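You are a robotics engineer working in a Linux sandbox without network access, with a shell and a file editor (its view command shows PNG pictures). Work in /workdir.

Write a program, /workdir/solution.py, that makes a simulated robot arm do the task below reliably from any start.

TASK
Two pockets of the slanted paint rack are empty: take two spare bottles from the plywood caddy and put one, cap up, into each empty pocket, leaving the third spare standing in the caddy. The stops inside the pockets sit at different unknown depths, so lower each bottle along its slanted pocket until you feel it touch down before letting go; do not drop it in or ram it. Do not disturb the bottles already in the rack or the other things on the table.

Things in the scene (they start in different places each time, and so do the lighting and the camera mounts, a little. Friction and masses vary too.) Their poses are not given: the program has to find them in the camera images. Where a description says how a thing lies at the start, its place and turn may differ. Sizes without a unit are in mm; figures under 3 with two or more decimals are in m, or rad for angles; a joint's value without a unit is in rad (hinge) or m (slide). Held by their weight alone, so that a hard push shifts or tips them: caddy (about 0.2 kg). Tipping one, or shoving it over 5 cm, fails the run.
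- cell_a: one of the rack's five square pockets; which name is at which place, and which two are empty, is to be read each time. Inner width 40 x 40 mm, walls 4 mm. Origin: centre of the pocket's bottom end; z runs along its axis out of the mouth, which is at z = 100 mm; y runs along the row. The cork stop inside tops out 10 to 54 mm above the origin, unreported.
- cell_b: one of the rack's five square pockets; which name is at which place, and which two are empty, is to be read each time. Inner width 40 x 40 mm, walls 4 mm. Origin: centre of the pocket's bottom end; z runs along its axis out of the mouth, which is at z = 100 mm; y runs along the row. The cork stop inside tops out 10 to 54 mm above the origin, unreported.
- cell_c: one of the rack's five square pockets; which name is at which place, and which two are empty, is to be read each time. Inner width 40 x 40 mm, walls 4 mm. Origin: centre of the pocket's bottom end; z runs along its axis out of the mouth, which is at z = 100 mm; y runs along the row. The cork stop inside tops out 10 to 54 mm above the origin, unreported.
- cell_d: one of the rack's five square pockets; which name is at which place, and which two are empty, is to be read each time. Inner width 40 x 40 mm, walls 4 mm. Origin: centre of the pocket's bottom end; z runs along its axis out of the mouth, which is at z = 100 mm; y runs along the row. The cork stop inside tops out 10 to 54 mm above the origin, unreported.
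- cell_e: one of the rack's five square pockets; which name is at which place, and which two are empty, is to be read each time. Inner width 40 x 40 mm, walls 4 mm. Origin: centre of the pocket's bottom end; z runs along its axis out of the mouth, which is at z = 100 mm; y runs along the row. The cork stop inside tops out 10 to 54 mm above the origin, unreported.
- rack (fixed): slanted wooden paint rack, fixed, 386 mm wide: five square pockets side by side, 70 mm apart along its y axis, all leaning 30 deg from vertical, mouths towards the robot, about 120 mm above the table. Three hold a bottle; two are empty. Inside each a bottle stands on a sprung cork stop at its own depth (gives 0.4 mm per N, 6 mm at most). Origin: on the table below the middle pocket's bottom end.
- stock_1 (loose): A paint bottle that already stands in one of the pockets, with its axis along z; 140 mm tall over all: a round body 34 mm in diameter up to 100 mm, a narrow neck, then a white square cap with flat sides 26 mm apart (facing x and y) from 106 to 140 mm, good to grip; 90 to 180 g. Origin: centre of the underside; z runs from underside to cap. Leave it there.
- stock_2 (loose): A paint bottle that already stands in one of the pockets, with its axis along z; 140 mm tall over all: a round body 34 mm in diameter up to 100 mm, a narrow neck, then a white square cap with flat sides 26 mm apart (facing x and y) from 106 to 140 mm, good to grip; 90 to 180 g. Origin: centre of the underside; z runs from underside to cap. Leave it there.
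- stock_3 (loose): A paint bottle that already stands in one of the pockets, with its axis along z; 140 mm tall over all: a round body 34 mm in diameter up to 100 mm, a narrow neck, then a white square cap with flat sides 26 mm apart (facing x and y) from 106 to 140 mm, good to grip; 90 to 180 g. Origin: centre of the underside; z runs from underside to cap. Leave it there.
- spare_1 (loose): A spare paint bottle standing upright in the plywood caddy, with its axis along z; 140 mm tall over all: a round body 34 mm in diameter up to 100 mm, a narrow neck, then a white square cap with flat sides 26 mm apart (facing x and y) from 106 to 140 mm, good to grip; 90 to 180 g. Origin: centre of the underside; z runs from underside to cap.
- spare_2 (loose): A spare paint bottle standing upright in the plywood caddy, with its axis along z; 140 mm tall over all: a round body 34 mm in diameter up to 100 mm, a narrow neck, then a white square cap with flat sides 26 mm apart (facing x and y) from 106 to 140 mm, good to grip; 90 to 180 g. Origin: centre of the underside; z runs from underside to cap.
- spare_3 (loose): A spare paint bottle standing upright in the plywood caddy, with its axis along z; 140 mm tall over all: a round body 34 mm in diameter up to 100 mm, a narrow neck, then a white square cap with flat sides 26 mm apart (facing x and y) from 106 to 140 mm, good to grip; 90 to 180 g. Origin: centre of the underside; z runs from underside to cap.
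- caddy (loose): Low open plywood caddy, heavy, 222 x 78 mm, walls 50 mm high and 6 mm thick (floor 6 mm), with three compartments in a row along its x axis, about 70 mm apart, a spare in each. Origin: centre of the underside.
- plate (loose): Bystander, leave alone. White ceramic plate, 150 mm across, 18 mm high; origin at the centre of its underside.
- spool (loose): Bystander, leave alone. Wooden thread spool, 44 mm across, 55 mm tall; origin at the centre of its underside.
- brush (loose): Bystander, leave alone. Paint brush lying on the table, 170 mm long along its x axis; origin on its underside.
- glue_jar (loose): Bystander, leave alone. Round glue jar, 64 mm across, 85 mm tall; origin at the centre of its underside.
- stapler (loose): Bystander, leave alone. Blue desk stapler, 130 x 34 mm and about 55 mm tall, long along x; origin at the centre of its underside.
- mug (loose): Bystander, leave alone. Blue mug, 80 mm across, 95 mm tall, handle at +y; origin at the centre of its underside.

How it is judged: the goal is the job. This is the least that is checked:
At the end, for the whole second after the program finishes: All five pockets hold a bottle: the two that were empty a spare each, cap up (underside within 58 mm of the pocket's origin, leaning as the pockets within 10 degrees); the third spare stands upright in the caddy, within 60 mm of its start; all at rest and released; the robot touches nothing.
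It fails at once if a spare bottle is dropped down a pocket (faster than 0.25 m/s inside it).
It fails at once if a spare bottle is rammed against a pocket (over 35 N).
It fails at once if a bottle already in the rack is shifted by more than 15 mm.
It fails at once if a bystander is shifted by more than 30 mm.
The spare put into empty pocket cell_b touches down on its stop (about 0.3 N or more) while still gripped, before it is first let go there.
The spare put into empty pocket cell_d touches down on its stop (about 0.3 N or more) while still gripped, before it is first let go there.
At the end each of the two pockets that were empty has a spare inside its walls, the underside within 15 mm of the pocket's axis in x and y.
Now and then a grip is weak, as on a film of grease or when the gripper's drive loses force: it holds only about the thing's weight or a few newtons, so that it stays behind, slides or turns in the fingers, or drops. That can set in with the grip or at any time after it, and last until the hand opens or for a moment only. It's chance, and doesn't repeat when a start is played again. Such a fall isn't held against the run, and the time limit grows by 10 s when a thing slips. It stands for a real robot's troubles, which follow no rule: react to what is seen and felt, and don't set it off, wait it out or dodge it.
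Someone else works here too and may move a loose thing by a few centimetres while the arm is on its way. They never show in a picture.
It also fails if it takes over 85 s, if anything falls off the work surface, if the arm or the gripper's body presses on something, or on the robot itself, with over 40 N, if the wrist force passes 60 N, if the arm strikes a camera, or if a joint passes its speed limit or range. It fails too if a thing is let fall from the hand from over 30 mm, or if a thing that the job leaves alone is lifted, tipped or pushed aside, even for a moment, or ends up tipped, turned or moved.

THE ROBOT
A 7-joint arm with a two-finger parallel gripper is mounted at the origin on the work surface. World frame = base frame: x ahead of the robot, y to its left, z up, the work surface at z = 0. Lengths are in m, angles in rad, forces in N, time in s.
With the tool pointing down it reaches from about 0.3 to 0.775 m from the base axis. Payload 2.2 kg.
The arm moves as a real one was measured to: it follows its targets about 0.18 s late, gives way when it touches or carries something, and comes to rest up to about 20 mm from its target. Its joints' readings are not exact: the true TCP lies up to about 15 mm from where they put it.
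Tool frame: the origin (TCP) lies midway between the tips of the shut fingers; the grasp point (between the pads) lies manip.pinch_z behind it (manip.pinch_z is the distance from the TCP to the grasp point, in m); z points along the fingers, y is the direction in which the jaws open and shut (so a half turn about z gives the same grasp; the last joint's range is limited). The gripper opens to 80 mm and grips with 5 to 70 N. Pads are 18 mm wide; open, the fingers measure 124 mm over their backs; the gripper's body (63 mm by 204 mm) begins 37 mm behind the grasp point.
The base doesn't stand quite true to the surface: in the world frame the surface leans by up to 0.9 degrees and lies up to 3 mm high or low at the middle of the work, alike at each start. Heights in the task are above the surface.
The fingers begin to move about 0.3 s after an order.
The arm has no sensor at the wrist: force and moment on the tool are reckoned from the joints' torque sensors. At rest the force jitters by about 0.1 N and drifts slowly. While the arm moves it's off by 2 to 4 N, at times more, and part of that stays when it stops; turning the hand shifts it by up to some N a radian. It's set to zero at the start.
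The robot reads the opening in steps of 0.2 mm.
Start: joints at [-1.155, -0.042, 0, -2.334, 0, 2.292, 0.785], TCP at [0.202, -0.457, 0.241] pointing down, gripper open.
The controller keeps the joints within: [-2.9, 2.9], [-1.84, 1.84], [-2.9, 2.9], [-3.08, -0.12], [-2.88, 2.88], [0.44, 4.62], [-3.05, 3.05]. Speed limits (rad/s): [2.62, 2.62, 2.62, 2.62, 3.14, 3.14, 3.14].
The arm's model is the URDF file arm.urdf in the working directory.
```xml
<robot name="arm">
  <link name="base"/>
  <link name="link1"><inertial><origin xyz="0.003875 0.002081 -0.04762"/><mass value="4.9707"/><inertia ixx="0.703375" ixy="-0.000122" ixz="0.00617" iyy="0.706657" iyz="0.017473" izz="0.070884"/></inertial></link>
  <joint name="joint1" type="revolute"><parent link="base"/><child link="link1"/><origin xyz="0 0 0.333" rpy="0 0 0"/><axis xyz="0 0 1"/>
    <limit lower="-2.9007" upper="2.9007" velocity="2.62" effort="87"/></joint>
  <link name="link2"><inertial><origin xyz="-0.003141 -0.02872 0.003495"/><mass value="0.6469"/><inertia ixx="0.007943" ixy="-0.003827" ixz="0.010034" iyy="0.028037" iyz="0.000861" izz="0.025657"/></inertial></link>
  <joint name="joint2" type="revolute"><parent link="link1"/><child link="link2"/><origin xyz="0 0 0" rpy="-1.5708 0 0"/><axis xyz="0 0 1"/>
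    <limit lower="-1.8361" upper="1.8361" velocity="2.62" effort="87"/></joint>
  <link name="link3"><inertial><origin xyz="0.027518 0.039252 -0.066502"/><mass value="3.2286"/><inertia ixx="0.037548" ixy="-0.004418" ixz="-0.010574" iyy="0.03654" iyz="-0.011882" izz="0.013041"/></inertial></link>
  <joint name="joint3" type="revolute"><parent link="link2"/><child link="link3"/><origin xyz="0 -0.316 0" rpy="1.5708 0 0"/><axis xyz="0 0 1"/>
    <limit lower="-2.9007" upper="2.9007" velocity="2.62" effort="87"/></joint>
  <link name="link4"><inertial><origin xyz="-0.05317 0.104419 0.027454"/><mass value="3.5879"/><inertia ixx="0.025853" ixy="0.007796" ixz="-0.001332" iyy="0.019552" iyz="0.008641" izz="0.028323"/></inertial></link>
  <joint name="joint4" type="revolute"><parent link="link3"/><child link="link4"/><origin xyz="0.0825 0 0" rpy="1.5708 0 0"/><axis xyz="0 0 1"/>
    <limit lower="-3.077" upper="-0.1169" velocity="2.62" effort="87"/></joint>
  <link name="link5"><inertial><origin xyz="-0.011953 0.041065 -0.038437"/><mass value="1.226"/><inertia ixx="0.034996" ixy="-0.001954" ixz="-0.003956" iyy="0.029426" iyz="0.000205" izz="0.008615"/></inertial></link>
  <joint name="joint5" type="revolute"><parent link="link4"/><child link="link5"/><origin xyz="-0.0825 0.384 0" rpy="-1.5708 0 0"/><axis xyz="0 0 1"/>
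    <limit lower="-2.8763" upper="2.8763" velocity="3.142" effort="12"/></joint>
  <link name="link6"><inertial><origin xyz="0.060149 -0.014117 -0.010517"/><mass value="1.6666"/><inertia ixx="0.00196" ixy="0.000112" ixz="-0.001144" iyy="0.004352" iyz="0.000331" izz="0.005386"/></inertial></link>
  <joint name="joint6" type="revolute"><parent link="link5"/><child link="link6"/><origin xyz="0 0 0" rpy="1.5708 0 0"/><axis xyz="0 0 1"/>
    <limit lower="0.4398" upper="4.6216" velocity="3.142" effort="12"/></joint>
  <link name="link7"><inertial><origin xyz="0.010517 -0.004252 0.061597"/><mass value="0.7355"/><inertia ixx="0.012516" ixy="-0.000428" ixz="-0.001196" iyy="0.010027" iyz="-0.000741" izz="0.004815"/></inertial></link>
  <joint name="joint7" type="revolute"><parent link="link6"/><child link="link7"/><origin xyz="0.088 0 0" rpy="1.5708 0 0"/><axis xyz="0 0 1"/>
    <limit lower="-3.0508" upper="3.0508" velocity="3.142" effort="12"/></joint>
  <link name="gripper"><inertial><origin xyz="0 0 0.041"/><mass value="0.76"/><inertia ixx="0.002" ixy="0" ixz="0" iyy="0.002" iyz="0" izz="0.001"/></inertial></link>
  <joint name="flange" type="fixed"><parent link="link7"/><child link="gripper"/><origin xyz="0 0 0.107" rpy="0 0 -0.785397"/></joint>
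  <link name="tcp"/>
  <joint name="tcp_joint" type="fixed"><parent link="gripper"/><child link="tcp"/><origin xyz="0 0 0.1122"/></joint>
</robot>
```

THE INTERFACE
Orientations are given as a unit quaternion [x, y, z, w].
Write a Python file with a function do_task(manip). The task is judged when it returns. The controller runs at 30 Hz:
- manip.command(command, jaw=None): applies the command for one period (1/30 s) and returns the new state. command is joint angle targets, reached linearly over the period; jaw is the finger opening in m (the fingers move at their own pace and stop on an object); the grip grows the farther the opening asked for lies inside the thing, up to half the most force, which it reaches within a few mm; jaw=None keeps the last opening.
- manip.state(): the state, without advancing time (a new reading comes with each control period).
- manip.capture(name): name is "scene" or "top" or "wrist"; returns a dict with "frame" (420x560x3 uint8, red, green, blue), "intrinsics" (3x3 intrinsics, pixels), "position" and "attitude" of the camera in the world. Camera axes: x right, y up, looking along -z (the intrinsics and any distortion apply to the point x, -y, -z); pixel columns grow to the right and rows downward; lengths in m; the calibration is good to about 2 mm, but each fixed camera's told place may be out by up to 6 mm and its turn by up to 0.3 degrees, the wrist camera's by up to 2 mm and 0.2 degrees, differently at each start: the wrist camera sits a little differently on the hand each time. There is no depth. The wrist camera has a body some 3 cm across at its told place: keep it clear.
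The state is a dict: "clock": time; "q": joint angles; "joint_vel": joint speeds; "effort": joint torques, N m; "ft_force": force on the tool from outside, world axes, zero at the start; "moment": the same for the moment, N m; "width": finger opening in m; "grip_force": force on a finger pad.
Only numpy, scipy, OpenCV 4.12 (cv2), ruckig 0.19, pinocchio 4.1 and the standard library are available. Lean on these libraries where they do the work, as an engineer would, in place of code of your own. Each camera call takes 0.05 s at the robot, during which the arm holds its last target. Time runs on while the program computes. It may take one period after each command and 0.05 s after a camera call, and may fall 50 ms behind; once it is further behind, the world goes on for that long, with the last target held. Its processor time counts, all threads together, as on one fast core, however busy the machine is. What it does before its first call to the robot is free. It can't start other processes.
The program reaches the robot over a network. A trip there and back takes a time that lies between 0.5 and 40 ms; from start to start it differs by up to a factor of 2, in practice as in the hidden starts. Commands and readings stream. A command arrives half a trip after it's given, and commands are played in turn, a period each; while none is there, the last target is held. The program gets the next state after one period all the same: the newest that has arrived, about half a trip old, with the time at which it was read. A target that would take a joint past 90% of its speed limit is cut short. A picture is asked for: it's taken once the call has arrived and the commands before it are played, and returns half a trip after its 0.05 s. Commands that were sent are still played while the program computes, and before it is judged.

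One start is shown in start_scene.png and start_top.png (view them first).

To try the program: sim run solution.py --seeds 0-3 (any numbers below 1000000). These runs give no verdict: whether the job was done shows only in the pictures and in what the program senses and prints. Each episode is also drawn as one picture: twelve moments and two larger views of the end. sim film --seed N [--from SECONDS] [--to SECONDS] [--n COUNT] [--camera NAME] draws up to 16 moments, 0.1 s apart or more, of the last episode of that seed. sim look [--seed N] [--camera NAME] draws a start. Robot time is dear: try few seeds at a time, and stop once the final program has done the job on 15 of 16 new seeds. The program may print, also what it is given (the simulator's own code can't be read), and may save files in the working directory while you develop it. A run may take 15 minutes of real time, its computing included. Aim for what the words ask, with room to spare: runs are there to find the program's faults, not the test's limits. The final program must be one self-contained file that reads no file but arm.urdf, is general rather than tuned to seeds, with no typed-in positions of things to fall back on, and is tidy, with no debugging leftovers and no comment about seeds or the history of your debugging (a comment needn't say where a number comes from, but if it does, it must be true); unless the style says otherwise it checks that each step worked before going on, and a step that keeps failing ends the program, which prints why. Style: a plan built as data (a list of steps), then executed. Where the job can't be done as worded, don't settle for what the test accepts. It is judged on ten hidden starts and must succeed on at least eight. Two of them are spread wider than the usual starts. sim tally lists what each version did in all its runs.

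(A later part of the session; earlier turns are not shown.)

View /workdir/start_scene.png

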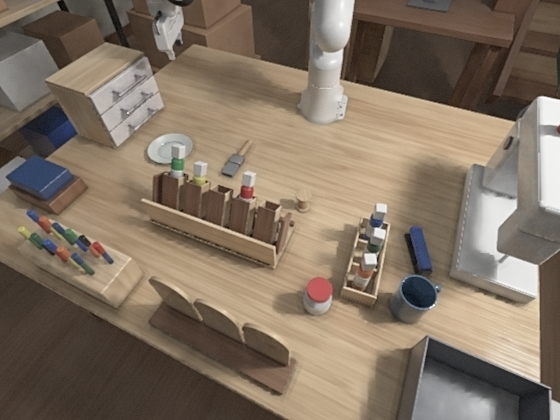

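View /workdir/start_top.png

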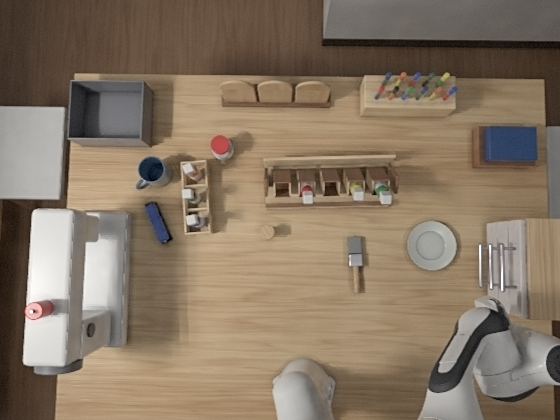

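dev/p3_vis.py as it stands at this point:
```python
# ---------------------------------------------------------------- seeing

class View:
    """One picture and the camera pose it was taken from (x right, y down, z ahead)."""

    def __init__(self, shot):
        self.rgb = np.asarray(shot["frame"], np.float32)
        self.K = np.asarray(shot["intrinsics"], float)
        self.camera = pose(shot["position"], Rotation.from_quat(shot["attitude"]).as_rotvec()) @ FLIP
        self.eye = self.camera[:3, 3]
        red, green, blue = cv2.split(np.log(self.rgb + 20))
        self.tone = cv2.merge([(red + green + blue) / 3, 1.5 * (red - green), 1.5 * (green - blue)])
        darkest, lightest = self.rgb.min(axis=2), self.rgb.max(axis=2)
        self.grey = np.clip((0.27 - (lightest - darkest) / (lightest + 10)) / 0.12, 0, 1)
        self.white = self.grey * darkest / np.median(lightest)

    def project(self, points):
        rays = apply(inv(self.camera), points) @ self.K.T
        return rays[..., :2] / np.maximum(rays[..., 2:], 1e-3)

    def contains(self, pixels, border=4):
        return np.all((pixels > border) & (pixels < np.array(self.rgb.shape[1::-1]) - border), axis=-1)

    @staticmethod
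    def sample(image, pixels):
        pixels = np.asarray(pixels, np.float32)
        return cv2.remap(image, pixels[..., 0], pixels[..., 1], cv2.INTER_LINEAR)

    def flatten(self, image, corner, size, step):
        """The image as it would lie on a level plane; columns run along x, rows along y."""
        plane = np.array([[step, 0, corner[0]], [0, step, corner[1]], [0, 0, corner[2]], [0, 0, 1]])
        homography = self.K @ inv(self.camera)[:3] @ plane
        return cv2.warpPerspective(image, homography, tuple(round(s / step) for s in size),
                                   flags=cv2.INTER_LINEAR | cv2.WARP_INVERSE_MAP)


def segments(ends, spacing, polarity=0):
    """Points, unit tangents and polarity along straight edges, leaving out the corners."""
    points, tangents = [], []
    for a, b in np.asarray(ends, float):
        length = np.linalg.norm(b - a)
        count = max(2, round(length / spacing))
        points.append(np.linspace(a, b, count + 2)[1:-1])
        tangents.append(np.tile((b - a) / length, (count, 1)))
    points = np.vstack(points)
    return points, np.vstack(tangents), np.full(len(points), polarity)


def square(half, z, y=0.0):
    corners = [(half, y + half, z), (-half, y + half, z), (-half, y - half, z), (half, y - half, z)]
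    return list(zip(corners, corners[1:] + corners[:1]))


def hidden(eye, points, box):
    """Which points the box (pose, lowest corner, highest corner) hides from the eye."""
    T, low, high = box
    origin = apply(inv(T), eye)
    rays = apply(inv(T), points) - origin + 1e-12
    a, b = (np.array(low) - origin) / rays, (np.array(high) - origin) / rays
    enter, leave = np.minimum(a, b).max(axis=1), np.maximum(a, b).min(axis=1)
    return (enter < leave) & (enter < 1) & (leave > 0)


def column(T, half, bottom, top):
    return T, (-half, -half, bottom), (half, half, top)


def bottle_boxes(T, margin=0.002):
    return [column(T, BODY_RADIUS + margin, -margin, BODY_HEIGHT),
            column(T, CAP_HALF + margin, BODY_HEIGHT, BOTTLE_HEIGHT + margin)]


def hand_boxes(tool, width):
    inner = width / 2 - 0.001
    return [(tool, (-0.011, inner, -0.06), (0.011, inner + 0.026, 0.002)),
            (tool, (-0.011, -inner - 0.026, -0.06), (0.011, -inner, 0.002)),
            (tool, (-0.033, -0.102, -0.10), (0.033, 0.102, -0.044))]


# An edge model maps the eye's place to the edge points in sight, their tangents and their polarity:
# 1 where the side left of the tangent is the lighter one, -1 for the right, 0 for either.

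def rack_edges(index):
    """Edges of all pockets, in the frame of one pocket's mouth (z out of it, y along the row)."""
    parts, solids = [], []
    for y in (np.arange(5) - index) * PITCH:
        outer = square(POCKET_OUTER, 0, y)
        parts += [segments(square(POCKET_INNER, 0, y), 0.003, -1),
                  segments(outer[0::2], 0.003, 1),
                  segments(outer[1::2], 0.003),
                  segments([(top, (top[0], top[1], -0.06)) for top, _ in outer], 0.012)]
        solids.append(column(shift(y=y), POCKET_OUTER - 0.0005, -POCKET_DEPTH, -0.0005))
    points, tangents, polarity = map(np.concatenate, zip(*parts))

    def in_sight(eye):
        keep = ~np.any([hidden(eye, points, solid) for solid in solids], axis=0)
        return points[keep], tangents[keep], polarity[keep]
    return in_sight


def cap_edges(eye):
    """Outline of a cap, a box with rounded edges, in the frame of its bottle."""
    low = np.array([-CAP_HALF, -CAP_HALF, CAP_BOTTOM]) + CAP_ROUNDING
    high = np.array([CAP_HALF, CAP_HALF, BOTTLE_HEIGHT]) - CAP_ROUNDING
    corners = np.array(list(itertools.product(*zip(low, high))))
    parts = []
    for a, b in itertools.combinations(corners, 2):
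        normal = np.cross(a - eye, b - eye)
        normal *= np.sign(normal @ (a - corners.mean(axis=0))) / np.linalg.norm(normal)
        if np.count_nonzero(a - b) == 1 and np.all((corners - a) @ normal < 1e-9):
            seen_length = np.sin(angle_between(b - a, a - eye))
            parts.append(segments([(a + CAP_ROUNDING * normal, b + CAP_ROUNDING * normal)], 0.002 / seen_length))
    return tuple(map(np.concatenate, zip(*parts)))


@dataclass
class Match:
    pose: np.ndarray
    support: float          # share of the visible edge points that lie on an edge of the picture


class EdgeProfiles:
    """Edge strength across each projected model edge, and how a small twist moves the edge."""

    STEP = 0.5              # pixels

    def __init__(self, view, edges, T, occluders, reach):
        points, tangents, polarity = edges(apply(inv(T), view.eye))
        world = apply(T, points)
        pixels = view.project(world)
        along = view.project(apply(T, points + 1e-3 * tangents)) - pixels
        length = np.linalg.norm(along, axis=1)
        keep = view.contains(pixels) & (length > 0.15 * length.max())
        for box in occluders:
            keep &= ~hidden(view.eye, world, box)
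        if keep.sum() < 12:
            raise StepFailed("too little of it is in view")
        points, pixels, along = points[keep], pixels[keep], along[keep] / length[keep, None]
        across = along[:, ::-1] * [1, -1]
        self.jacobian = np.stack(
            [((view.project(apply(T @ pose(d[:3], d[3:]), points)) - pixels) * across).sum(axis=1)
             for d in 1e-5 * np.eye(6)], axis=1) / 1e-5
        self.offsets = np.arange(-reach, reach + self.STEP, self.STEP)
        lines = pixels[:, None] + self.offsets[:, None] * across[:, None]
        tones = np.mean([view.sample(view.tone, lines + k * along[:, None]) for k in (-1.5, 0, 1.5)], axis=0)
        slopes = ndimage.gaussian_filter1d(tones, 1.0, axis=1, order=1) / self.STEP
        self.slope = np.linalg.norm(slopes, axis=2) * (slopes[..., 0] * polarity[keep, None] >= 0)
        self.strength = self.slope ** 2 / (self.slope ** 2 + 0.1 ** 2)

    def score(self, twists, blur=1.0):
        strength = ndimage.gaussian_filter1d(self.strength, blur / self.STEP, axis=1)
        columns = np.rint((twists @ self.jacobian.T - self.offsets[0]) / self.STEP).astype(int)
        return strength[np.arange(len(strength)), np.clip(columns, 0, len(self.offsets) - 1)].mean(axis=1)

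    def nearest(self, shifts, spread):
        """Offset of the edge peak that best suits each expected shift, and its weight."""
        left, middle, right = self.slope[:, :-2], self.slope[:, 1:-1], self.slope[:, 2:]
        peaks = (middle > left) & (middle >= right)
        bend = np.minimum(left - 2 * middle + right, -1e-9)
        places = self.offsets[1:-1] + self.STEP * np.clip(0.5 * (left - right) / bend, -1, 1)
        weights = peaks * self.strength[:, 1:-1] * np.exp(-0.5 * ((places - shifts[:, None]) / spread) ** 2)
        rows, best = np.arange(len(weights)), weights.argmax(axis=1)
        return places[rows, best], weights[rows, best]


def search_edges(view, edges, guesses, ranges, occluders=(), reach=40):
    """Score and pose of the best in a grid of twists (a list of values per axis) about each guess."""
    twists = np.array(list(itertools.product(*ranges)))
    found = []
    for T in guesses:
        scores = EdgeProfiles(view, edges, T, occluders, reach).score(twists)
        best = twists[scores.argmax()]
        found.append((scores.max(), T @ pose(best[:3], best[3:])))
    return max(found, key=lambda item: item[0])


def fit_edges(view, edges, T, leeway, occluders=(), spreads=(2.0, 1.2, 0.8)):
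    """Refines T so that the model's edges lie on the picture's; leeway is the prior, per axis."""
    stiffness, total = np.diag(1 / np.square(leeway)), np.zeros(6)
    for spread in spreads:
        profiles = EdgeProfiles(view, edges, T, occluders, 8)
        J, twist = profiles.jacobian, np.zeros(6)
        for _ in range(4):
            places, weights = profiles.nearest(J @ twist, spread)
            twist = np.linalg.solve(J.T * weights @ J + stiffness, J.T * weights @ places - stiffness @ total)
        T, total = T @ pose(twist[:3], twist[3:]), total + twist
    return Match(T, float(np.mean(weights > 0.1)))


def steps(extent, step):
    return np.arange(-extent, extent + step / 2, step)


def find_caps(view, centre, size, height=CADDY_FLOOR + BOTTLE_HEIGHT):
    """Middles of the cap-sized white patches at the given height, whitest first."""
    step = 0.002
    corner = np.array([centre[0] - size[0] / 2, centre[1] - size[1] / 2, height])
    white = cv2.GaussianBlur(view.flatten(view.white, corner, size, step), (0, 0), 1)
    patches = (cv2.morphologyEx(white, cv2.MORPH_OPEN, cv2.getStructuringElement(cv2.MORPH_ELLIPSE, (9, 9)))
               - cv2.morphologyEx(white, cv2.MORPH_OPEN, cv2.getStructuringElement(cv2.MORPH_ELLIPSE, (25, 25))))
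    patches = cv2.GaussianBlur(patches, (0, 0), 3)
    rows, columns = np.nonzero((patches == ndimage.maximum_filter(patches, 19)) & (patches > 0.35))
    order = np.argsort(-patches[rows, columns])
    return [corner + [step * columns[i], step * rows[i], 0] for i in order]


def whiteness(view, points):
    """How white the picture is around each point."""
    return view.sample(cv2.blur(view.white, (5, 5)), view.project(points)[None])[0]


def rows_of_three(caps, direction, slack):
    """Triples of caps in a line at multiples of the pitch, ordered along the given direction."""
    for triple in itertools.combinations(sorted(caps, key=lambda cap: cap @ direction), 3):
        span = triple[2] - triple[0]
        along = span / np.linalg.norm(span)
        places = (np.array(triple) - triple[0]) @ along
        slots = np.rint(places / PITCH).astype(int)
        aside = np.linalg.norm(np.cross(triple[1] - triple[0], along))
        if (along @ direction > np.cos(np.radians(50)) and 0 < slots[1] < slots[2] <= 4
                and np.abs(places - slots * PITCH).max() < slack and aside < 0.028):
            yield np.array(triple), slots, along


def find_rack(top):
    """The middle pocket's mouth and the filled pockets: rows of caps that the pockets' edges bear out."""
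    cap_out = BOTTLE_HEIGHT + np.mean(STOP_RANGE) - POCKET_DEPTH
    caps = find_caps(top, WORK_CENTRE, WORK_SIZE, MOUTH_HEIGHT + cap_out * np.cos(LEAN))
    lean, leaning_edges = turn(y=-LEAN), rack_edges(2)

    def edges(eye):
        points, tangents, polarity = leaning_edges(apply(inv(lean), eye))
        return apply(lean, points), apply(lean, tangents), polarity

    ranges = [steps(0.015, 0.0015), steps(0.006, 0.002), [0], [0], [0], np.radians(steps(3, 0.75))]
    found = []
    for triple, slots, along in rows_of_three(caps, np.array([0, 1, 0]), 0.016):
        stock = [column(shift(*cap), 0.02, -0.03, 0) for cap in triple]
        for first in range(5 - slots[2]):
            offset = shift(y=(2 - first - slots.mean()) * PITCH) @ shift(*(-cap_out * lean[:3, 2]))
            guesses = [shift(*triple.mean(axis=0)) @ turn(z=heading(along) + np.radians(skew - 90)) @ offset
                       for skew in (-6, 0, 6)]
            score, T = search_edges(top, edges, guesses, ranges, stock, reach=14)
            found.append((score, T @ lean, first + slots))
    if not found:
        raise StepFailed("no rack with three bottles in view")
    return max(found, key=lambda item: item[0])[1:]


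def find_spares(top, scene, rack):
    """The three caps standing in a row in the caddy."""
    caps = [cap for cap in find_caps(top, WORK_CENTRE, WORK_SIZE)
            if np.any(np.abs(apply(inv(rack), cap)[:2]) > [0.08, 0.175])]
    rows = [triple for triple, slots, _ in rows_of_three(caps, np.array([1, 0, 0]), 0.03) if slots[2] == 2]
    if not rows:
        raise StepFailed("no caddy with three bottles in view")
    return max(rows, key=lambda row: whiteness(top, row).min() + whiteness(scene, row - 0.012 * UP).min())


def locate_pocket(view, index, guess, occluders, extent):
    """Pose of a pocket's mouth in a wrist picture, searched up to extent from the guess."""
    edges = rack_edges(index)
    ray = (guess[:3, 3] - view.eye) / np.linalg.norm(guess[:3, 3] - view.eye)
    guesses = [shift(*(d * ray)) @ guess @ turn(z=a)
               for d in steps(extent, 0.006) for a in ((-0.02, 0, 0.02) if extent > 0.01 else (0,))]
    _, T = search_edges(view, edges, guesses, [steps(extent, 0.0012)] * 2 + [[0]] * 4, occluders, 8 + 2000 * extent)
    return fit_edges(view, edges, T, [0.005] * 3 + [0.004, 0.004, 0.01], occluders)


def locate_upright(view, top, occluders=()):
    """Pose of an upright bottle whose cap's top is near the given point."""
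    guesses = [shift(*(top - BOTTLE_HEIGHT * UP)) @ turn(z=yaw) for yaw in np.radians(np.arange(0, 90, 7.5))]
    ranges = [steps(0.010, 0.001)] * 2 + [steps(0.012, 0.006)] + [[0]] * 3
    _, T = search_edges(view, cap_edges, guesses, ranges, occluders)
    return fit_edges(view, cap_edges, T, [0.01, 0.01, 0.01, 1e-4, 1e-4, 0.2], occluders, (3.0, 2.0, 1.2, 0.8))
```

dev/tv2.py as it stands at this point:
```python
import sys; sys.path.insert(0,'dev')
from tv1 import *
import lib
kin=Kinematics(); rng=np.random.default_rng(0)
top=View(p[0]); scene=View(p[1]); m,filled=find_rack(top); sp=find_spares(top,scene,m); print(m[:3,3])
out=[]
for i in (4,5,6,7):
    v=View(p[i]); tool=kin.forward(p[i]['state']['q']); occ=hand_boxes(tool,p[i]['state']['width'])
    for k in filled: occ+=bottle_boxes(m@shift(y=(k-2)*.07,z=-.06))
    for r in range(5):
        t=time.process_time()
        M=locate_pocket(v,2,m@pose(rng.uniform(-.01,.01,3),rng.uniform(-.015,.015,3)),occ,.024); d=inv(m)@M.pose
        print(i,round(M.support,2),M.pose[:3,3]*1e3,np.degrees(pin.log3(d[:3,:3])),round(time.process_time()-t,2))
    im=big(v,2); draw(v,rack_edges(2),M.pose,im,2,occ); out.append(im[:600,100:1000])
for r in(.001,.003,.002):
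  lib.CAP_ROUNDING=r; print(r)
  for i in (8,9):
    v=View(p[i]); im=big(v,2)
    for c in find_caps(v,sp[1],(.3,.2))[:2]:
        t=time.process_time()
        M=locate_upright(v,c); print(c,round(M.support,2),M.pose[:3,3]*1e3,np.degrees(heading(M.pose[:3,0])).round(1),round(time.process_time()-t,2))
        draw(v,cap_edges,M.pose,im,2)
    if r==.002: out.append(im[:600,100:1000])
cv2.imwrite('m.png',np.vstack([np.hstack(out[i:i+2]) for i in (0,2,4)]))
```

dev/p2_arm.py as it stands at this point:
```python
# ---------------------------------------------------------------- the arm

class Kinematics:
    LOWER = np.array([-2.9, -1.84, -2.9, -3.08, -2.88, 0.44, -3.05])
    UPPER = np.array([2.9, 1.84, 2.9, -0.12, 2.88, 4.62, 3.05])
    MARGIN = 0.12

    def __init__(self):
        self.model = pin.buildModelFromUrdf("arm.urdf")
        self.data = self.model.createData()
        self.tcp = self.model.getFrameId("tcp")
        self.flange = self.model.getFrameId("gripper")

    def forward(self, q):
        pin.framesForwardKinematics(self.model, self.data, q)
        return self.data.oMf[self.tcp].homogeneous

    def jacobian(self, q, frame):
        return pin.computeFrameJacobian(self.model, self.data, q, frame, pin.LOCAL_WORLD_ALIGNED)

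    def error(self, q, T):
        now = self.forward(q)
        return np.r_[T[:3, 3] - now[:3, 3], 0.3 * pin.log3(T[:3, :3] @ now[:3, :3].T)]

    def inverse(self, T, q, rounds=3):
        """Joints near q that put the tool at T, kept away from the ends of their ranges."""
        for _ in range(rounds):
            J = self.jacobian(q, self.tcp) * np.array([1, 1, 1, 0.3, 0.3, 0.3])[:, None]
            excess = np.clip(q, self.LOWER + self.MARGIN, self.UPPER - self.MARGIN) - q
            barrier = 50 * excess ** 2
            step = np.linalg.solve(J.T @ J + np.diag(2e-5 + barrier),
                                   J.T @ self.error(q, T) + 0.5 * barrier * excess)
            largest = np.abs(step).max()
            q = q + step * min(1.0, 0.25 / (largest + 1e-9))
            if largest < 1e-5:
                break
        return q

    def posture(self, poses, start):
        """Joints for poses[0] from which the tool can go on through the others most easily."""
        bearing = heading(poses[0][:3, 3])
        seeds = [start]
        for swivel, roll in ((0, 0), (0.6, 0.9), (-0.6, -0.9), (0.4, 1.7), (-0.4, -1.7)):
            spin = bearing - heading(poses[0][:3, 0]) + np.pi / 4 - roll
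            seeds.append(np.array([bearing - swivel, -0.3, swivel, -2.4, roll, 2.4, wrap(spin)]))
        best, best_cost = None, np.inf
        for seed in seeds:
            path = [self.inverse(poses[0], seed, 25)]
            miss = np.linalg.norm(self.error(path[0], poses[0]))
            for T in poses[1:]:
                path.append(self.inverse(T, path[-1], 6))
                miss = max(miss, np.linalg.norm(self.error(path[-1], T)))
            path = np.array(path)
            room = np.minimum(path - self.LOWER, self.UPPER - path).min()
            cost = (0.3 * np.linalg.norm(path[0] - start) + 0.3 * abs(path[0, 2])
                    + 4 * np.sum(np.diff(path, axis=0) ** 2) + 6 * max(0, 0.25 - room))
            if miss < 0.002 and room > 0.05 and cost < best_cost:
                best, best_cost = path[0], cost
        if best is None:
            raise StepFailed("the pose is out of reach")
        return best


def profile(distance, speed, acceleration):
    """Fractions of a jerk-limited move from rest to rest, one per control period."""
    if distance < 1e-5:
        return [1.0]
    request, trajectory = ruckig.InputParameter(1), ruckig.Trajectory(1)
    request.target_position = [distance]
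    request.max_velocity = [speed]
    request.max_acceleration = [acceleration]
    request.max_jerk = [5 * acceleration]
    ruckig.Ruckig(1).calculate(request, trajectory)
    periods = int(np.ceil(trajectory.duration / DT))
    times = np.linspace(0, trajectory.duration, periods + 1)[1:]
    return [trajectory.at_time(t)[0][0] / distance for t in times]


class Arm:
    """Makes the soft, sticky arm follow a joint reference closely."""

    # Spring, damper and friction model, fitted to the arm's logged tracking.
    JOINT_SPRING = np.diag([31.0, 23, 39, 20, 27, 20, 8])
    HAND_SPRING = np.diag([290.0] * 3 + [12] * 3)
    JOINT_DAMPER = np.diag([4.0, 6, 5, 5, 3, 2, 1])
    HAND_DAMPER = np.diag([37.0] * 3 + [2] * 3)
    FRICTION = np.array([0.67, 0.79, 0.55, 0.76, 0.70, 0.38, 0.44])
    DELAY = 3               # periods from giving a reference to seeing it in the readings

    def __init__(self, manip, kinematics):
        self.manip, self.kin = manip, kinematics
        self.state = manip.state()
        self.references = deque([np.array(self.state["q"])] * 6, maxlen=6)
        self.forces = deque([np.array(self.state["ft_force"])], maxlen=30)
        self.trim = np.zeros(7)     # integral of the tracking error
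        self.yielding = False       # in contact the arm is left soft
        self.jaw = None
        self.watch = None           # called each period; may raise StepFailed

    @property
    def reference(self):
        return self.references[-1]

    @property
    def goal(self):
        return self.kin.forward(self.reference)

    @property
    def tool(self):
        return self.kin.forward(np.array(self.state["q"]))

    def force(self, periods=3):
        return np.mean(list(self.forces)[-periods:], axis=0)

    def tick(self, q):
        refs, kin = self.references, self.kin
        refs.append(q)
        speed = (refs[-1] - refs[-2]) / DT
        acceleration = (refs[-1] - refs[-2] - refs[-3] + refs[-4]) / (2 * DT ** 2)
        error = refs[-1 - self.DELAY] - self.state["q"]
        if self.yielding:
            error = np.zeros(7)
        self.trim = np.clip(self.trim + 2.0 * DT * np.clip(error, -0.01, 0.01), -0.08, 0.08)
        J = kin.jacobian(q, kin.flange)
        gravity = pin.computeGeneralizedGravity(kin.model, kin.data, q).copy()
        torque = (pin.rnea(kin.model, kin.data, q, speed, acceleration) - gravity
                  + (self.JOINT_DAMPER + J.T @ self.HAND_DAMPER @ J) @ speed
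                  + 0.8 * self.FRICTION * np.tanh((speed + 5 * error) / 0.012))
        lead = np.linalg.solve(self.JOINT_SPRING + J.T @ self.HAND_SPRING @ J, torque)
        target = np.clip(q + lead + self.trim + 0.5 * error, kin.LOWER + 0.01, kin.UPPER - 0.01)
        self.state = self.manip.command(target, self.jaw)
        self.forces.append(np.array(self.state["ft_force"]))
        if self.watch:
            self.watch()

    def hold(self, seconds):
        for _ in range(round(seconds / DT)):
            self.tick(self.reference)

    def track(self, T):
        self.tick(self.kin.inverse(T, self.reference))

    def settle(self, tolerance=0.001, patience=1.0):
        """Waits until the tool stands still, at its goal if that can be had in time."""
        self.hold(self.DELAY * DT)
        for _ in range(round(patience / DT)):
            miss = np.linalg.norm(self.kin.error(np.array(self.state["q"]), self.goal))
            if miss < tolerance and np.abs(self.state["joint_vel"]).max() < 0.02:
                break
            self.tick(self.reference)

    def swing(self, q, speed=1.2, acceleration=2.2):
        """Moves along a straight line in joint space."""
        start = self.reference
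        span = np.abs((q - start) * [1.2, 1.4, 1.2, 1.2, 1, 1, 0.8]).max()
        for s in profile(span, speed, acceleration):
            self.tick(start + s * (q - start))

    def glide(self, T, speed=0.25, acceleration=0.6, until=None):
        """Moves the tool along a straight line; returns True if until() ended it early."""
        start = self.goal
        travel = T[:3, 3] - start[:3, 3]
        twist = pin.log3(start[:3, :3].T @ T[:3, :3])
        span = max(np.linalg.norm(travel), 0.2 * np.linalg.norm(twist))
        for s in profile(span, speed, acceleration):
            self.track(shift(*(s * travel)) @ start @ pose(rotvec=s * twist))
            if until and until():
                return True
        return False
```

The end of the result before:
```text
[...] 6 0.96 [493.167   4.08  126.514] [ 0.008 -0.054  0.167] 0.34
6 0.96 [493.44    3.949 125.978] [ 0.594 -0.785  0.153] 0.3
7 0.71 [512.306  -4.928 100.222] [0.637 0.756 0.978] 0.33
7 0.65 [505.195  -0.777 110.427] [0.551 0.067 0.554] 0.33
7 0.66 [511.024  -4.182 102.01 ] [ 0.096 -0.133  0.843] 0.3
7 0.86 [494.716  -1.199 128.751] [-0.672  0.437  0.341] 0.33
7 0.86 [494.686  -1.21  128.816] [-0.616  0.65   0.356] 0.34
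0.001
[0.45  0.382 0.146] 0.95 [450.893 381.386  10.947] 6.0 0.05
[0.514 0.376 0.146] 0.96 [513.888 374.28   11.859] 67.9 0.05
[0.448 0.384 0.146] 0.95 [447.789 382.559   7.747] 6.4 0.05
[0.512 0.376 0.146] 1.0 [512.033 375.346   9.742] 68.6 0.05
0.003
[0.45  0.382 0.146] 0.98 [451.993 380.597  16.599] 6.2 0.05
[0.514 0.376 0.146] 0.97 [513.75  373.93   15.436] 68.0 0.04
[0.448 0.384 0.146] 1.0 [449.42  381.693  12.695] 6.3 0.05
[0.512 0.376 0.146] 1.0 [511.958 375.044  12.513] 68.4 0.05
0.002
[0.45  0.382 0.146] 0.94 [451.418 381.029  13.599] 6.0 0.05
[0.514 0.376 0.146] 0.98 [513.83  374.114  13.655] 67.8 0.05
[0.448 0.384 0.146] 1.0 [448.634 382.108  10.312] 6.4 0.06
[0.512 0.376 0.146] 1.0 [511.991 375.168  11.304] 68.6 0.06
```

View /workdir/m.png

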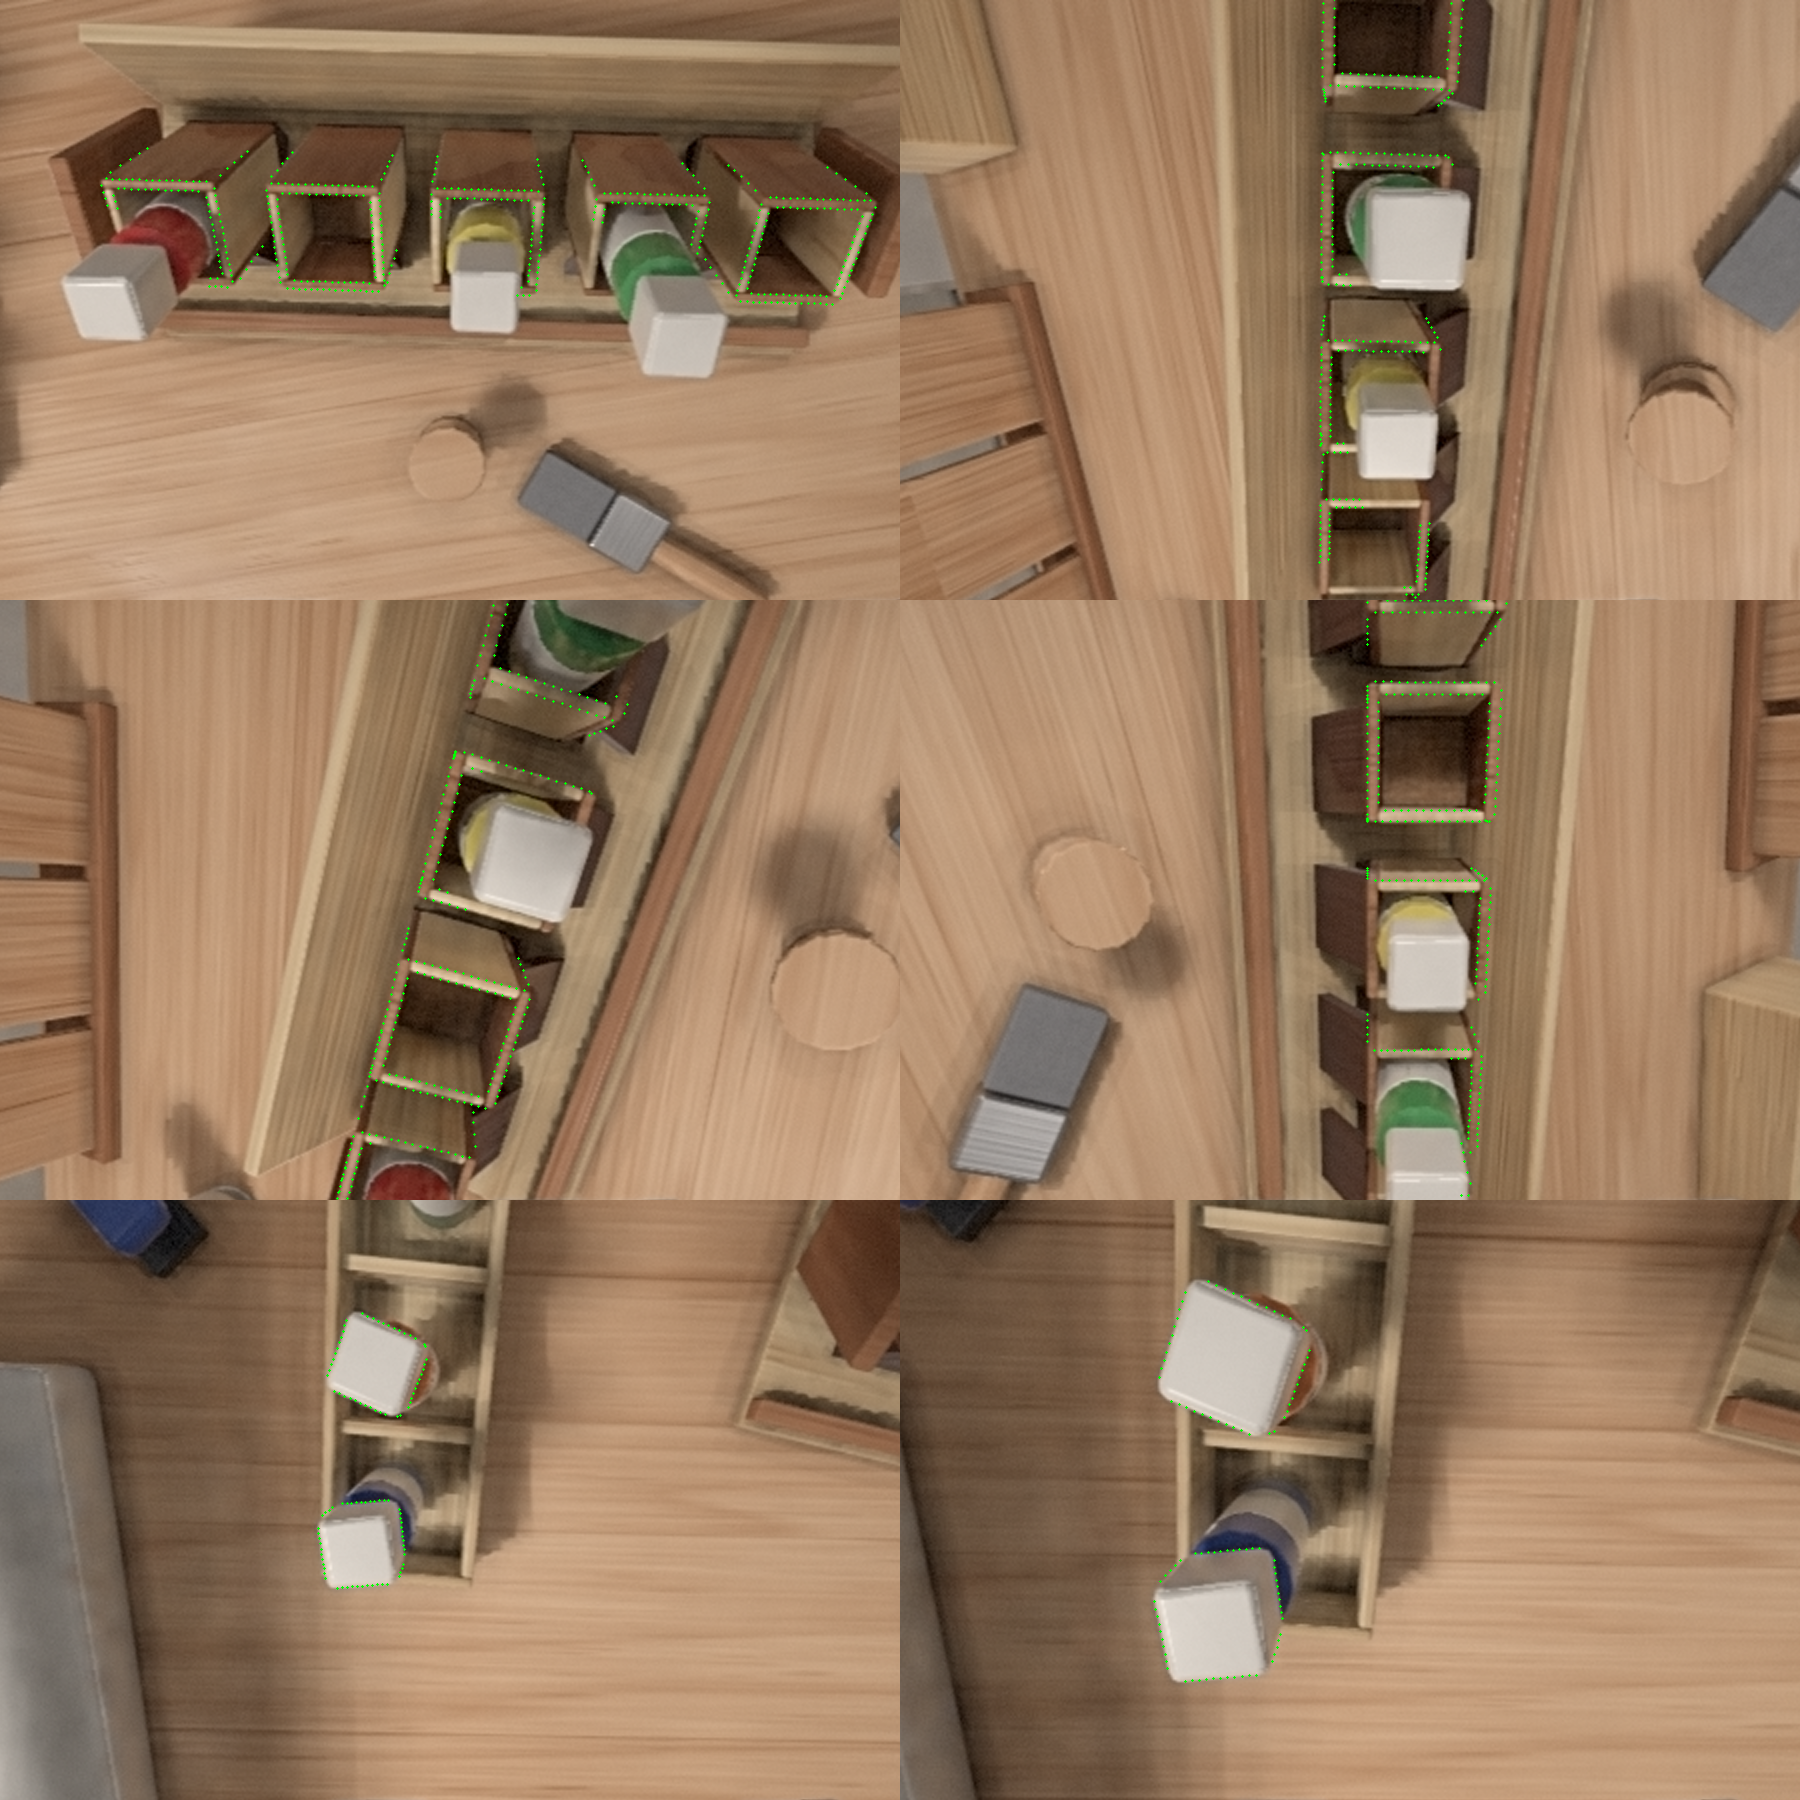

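```bash
cd /workdir; python3 - <<'E'
s=open('dev/p3_vis.py').read()
s=s.replace('''        red, green, blue = cv2.split(np.log(self.rgb + 20))
        self.tone = cv2.merge([(red + green + blue) / 3, 1.5 * (red - green), 1.5 * (green - blue)])
''','''        red, green, blue = cv2.split(self.rgb)
        self.tone = cv2.merge([(red + green + blue) / 3, 1.5 * (red - green), 1.5 * (green - blue)])
''')
s=s.replace('''        slopes = ndimage.gaussian_filter1d(tones, 1.0, axis=1, order=1) / self.STEP
''','''        light = ndimage.gaussian_filter1d(tones[..., :1], 8.0, axis=1) + 20
        slopes = ndimage.gaussian_filter1d(tones, 1.0, axis=1, order=1) / self.STEP / light
''')
s=s.replace("def score(self, twists, blur=1.0):\n        strength = ndimage.gaussian_filter1d(self.strength, blur / self.STEP, axis=1)","def score(self, twists):\n        strength = ndimage.gaussian_filter1d(self.strength, 1.2 / self.STEP, axis=1)")
s=s.replace('"""Score and pose of the best in a grid of twists (a list of values per axis) about each guess."""','"""For each guess the best pose in a grid of twists (a list of values per axis); best first."""')
s=s.replace('''        found.append((scores.max(), T @ pose(best[:3], best[3:])))
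    return max(found, key=lambda item: item[0])
''','''        found.append(Match(T @ pose(best[:3], best[3:]), scores.max()))
    return sorted(found, key=lambda match: -match.support)
''')
s=s.replace("# share of the visible edge points that lie on an edge of the picture","# how well the picture bears out the model's edges, 0 to 1")
s=s.replace("float(np.mean(weights > 0.1))","float(np.mean(np.minimum(2 * weights, 1)))")
s=s.replace('''            score, T = search_edges(top, edges, guesses, ranges, stock, reach=14)
            found.append((score, T @ lean, first + slots))''','''            match = search_edges(top, edges, guesses, ranges, stock, reach=14)[0]
            found.append((match.support, match.pose @ lean, first + slots))''')
a=s.index('def locate_pocket')
s=s[:a]+'''def best_fit(view, edges, candidates, leeway, occluders, spreads=(2.0, 1.2, 0.8)):
    fits = [fit_edges(view, edges, match.pose, leeway, occluders, spreads) for match in candidates[:3]]
    return max(fits, key=lambda match: match.support)


def locate_pocket(view, index, filled, guess, occluders, extent):
    """Pose of a pocket's mouth in a wrist picture, searched up to extent from the guess."""
    edges = rack_edges(index, filled)
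    ray = (guess[:3, 3] - view.eye) / np.linalg.norm(guess[:3, 3] - view.eye)
    guesses = [shift(*(depth * ray)) @ guess for depth in steps(extent, 0.004)]
    ranges = [steps(extent, 0.0012)] * 2 + [[0]] * 3 + [[-0.015, 0, 0.015]]
    candidates = search_edges(view, edges, guesses, ranges, occluders, 8 + 2000 * extent)
    return best_fit(view, edges, candidates, [0.005] * 3 + [0.004, 0.004, 0.01], occluders)


def locate_upright(view, top, occluders=()):
    """Pose of an upright bottle whose cap's top is near the given point."""
    guesses = [shift(*(top - BOTTLE_HEIGHT * UP)) @ turn(z=yaw) for yaw in np.radians(np.arange(0, 90, 7.5))]
    ranges = [steps(0.010, 0.001)] * 2 + [steps(0.012, 0.006)] + [[0]] * 3
    candidates = search_edges(view, cap_edges, guesses, ranges, occluders)
    return best_fit(view, cap_edges, candidates, [0.01, 0.01, 0.01, 1e-4, 1e-4, 0.2], occluders, (3.0, 2.0, 1.2, 0.8))


'''
s=s.replace("def rack_edges(index):","def rack_edges(index, filled=()):")
s=s.replace("    points, tangents, polarity = map(np.concatenate, zip(*parts))\n","""    for slot in filled:
        solids.append(column(shift(y=(slot - index) * PITCH), BODY_RADIUS, -POCKET_DEPTH, 0.07))
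    points, tangents, polarity = map(np.concatenate, zip(*parts))
""")
open('dev/p3_vis.py','w').write(s)
s=open('dev/tv2.py').read()
s=s.replace("    for k in filled: occ+=bottle_boxes(m@shift(y=(k-2)*.07,z=-.06))\n","").replace("locate_pocket(v,2,m","locate_pocket(v,2,filled,m").replace("(.001,.003,.002)","(.002,)")
open('dev/tv2.py','w').write(s)
s=open('dev/p2_arm.py').read()
s=s.replace("MARGIN = 0.12","MARGIN = 0.10").replace("(0.4, 1.7), (-0.4, -1.7))","(0.6, 1.6), (-0.6, -1.6), (0.8, 2.2), (-0.8, -2.2))")
open('dev/p2_arm.py','w').write(s)
E
cat dev/p1_head.py dev/p2_arm.py dev/p3_vis.py > dev/lib.py; export OMP_NUM_THREADS=1; python3 dev/tv2.py; python3 dev/tune.py
cat > dev/p4_job.py <<'E'
# ---------------------------------------------------------------- the job

GRIP_HEIGHT = 0.118         # of the fingertips above the bottle's underside
NOMINAL_GRIP = FLIP @ shift(z=-GRIP_HEIGHT)
OPEN, AJAR, SHUT = 0.058, 0.044, 0.0
HAND_TURN = np.radians(110)  # about the pocket's axis: keeps hand and camera clear of the neighbours
HOVER = 0.015
CARRY_HEIGHT = 0.235        # of the bottle's underside


class Job:
    def __init__(self, manip, kin):
        self.manip, self.kin = manip, kin
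        self.arm = Arm(manip, self.kin)
        self.grip = NOMINAL_GRIP

    def look(self):
        view = View(self.manip.capture("wrist"))
        return view, hand_boxes(self.arm.tool, self.arm.state["width"])

    def go(self, *poses):
        self.arm.swing(self.kin.posture(poses, self.arm.reference))

    def survey(self):
        top, scene = View(self.manip.capture("top")), View(self.manip.capture("scene"))
        self.rack, filled = find_rack(top)
        self.filled = set(filled)
        caps = find_spares(top, scene, self.rack)
        self.caddy = shift(*caps.mean(axis=0)) @ turn(z=heading(caps[2] - caps[0]))

    def choose(self):
        self.arm.jaw = OPEN
        self.go(self.caddy @ shift(z=0.17) @ FLIP)
        self.arm.settle(0.004, 0.4)
        view, hand = self.look()
        spares = []
        for cap in find_caps(view, self.caddy[:3, 3], (0.28, 0.16))[:4]:
            match = locate_upright(view, cap, hand); print('spare', match.pose[:3,3], match.support)
            if match.support > 0.7:
                spares.append(match.pose)
        self.bottle = min(spares, key=lambda T: T[0, 3])

    def grasp(self):
        arm = self.arm
        for _ in range(3):
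            yaw = heading(self.caddy[:3, 0])
            yaw += wrap(heading(self.bottle[:3, 0]) - yaw, np.pi / 2)
            grasp = shift(*self.bottle[:3, 3]) @ turn(z=yaw) @ inv(NOMINAL_GRIP)
            if _==2: break
            arm.glide(shift(z=0.04) @ grasp)
            arm.settle()
            view, hand = self.look()
            match = locate_upright(view, apply(self.bottle, BOTTLE_HEIGHT * UP), hand); print('close', match.pose[:3,3], match.support)
            self.bottle = match.pose
        arm.glide(grasp, 0.08)
        arm.settle()
        self.look()
        arm.jaw = SHUT
        arm.hold(1.2)
        self.look()
        arm.glide(shift(z=CARRY_HEIGHT - self.bottle[2, 3]) @ grasp)
        arm.settle(); self.look()

    def over(self, height):
        return self.mouth @ shift(z=height) @ turn(z=HAND_TURN) @ inv(self.grip)

    def see_pocket(self, extent):
        view, hand = self.look()
        match = locate_pocket(view, self.index, self.filled, self.mouth, hand + bottle_boxes(self.arm.tool @ self.grip), extent)
        print('pocket', (inv(self.mouth) @ match.pose)[:3, 3] * 1e3, match.support)
        self.mouth = match.pose

    def insert(self):
        arm = self.arm
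        self.index = min(set(range(5)) - self.filled)
        self.mouth = self.rack @ shift(y=(self.index - 2) * PITCH)
        self.go(*[shift(z=d) @ self.over(HOVER) for d in (0.1, 0.066, 0.033)], *[self.over(h) for h in np.linspace(HOVER, -0.095, 5)])
        arm.settle(0.003, 0.4)
        self.see_pocket(0.024)
        arm.glide(self.over(HOVER + 0.01))
        arm.settle()
        self.see_pocket(0.008)
        arm.glide(self.over(HOVER), 0.03)
        arm.settle()
        self.see_pocket(0.004)
        axis = self.mouth[:3, 2]
        base = arm.force(6)
        def felt():
            depth = apply(inv(self.mouth), (arm.tool @ self.grip)[:3, 3])[2]
            arm.yielding = arm.yielding or depth < -0.008
            return (arm.force() - base) @ axis > 7
        hit = arm.glide(self.over(-0.105), 0.025, 0.2, felt)
        arm.hold(0.6)
        print('hit', hit, apply(inv(self.mouth), (arm.tool @ self.grip)[:3, 3]), (arm.force() - base) @ self.mouth[:3, :3])
        self.look()
        arm.glide(shift(*(0.02 * axis)) @ arm.goal, 0.01, 0.2, lambda: (arm.force() - base) @ axis < 2)
        arm.hold(0.3)
        for w in np.linspace(0.02, 0.034, 20):
            arm.jaw = w
            arm.hold(DT)
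        arm.jaw = AJAR
        arm.hold(0.6)
        arm.yielding = False
        arm.glide(shift(*(0.06 * axis)) @ arm.goal, 0.12)
        arm.settle(); self.look()
        arm.glide(shift(z=0.08) @ arm.goal)
        self.filled.add(self.index)


def do_task(manip):
    job = Job(manip, Kinematics())
    job.survey()
    for _ in range(2):
        job.choose(); job.grasp(); job.insert()
E
cat > dev/tail.py <<'E'


import pickle, os, time, traceback
np.set_printoptions(suppress=True, precision=3, linewidth=170)
_do = do_task
class Rec:
    def __init__(s, m): s.m=m; s.log=[]; s.pics=[]; s.pinch_z=m.pinch_z
    def state(s): return s.m.state()
    def command(s, q, jaw=None):
        st=s.m.command(q,jaw); s.log.append(dict(st,cmd=np.array(q),jaw=jaw,ref=ARM[0].reference)); return st
    def capture(s, n):
        c=s.m.capture(n); s.pics.append(dict(c,name=n,state=s.m.state())); return c
ARM=[]
_ai=Arm.__init__
def _init(s,*a): _ai(s,*a); ARM.append(s)
Arm.__init__=_init
def do_task(m):
    r=Rec(m)
    try: _do(r)
    except Exception: traceback.print_exc(); print(traceback.format_exc())
    finally:
        if r.pics:
            tag='%08d'%(int(abs(r.pics[0]['position'][0])*1e8)%1e8); print('tag',tag)
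            pickle.dump((r.log,r.pics),open(f'data/run_{tag}.pkl','wb'))
E
cat dev/lib.py dev/p4_job.py dev/tail.py > dev/try.py; sim run dev/try.py --seeds 0
```

```text
[0.49  0.004 0.12 ]
4 0.87 [494.536  -5.078 127.563] [-0.48   0.063  0.208] 0.63
4 0.87 [494.406  -5.279 127.949] [-0.033  0.105  0.078] 0.62
4 0.87 [494.512  -5.109 127.641] [-0.405  0.135  0.188] 0.63
4 0.87 [494.529  -5.101 127.583] [-0.432 -0.112  0.195] 0.59
4 0.87 [494.408  -5.291 127.934] [-0.016 -0.048  0.07 ] 0.63
5 0.9 [494.714   1.367 127.578] [ 0.313 -0.019  0.31 ] 0.3
5 0.9 [494.703   1.447 127.589] [-0.179  0.079  0.334] 0.29
5 0.9 [494.572   1.371 127.825] [ 0.547 -0.522  0.295] 0.31
5 0.89 [494.827   1.426 127.399] [-0.34   0.602  0.329] 0.31
5 0.9 [494.597   1.388 127.781] [ 0.418 -0.52   0.302] 0.31
6 0.88 [493.37    4.02  126.243] [ 0.107 -0.477  0.222] 0.34
6 0.87 [493.052   4.161 126.883] [-0.527  0.138  0.241] 0.33
6 0.87 [493.312   4.055 126.399] [-0.079  0.127  0.24 ] 0.33
6 0.87 [493.347   4.03  126.338] [ 0.011 -0.053  0.24 ] 0.32
6 0.88 [493.588   3.882 125.801] [ 0.583 -0.74   0.221] 0.32
7 0.81 [494.8    -1.379 128.554] [0.521 0.721 0.368] 0.36
7 0.81 [494.76   -1.356 128.523] [0.479 0.01  0.342] 0.29
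7 0.81 [494.783  -1.291 128.515] [ 0.116 -0.043  0.328] 0.33
7 0.8 [494.859  -1.195 128.509] [-0.613  0.365  0.319] 0.29
7 0.8 [494.867  -1.208 128.51 ] [-0.548  0.535  0.324] 0.32
0.002
[0.45  0.382 0.146] 0.91 [451.1   381.221  12.266] 6.2 0.07
[0.514 0.376 0.146] 0.96 [513.907 374.333  11.801] 67.7 0.07
[0.448 0.384 0.146] 0.91 [448.39  382.263   9.664] 6.3 0.07
[0.512 0.376 0.146] 0.98 [511.989 375.299  10.584] 68.5 0.06
0.5 0 0 [ 0.01 -0.62 -0.01 -2.8  -0.01  2.71 -1.13] [-0.01  0.13  0.01 -2.75  0.01  3.4  -1.14] 0.013 minz 0.232
0.45 0 0 [ 1.18 -0.64 -0.76 -2.47  2.24  3.98  2.95] [ 0.34  0.1  -0.24 -2.45  2.72  3.22  2.53] 0.013 minz 0.232
0.42 0 0 fail
0.42 0.1 0.3 [ 0.86 -1.12 -0.7  -2.9  -0.91  2.3  -0.59] [ 1.53 -0.75 -1.63 -2.74 -1.94  2.66  0.12] 0.012 minz 0.232
0.42 -0.2 -0.3 [ 0.16 -0.93 -0.71 -2.83 -0.79  2.47 -0.78] [ 0.11  0.14 -0.8  -2.76 -0.92  3.5  -0.53] 0.012 minz 0.232
0.6 -0.2 0.3 [-0.25 -0.09 -0.2  -2.25  0.56  2.48 -2.28] [-0.23  0.38 -0.09 -2.14  1.09  2.77 -2.73] 0.012 minz 0.228
0.6 0.15 -0.3 [ 0.51 -0.15 -0.14 -2.32 -0.59  2.51 -0.05] [ 0.44  0.35 -0.23 -2.22 -0.99  2.92  0.35] 0.01 minz 0.229
0.38 0 0 [ 0.96 -0.78 -0.5  -2.64  2.34  4.02  2.95] [-0.65 -0.11  0.81 -2.68  2.68  3.16  2.64] 0.018 minz 0.232
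0.38 -0.15 0 [ 1.21 -1.41 -0.87 -2.6   1.89  4.53  2.81] [ 1.32 -1.59 -1.5  -2.72  1.21  4.44  2.95] 0.013 minz 0.232
0.68 -0.2 0 [-0.25  0.06 -0.08 -2.12  0.36  2.65 -1.74] [-0.3   0.54  0.06 -1.97  0.66  2.98 -2.03] 0.012 minz 0.226
seed 0: ran (57.98 s, 1.72 s of it while the program computed)
  peaks (forces smoothed over 0.04 s; joint_speed as a share of its limit): {'wrist_N': 12.92, 'joint_speed': 0.87}
  printed:
    spare [0.516 0.373 0.013] 0.969699829927466
    spare [0.599 0.355 0.006] 0.8942143268215531
    spare [0.452 0.38  0.01 ] 0.9001131470158285
    close [0.447 0.383 0.01 ] 0.8906493578349881
    close [0.447 0.383 0.009] 0.8268826383286346
    pocket [  9.168 -10.626   2.513] 0.9107071710788094
    pocket [-2.822  1.985 -0.218] 0.6940934463486633
    pocket [-0.164  0.48  -0.066] 0.6451099144059437
    hit True [ 0.001  0.002 -0.08 ] [-2.692  2.077 13.296]
    spare [0.515 0.373 0.009] 0.8002935986067105
    spare [0.599 0.355 0.006] 0.893243801435133
    close [0.511 0.375 0.011] 0.8580677236611265
    close [0.511 0.375 0.009] 0.9030947195629098
    pocket [10.729 -4.534  1.032] 0.8905103612965881
    pocket [-2.959  1.102  0.439] 0.730066718725124
    pocket [-0.229  0.112  0.239] 0.7419538133208006
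    hit False [ 0.001  0.001 -0.106] [ 0.539  0.549 -0.29 ]
    tag 42201468
seed 0 drawn, picture: /workdir/pics/film_2_0.png
1 run
```

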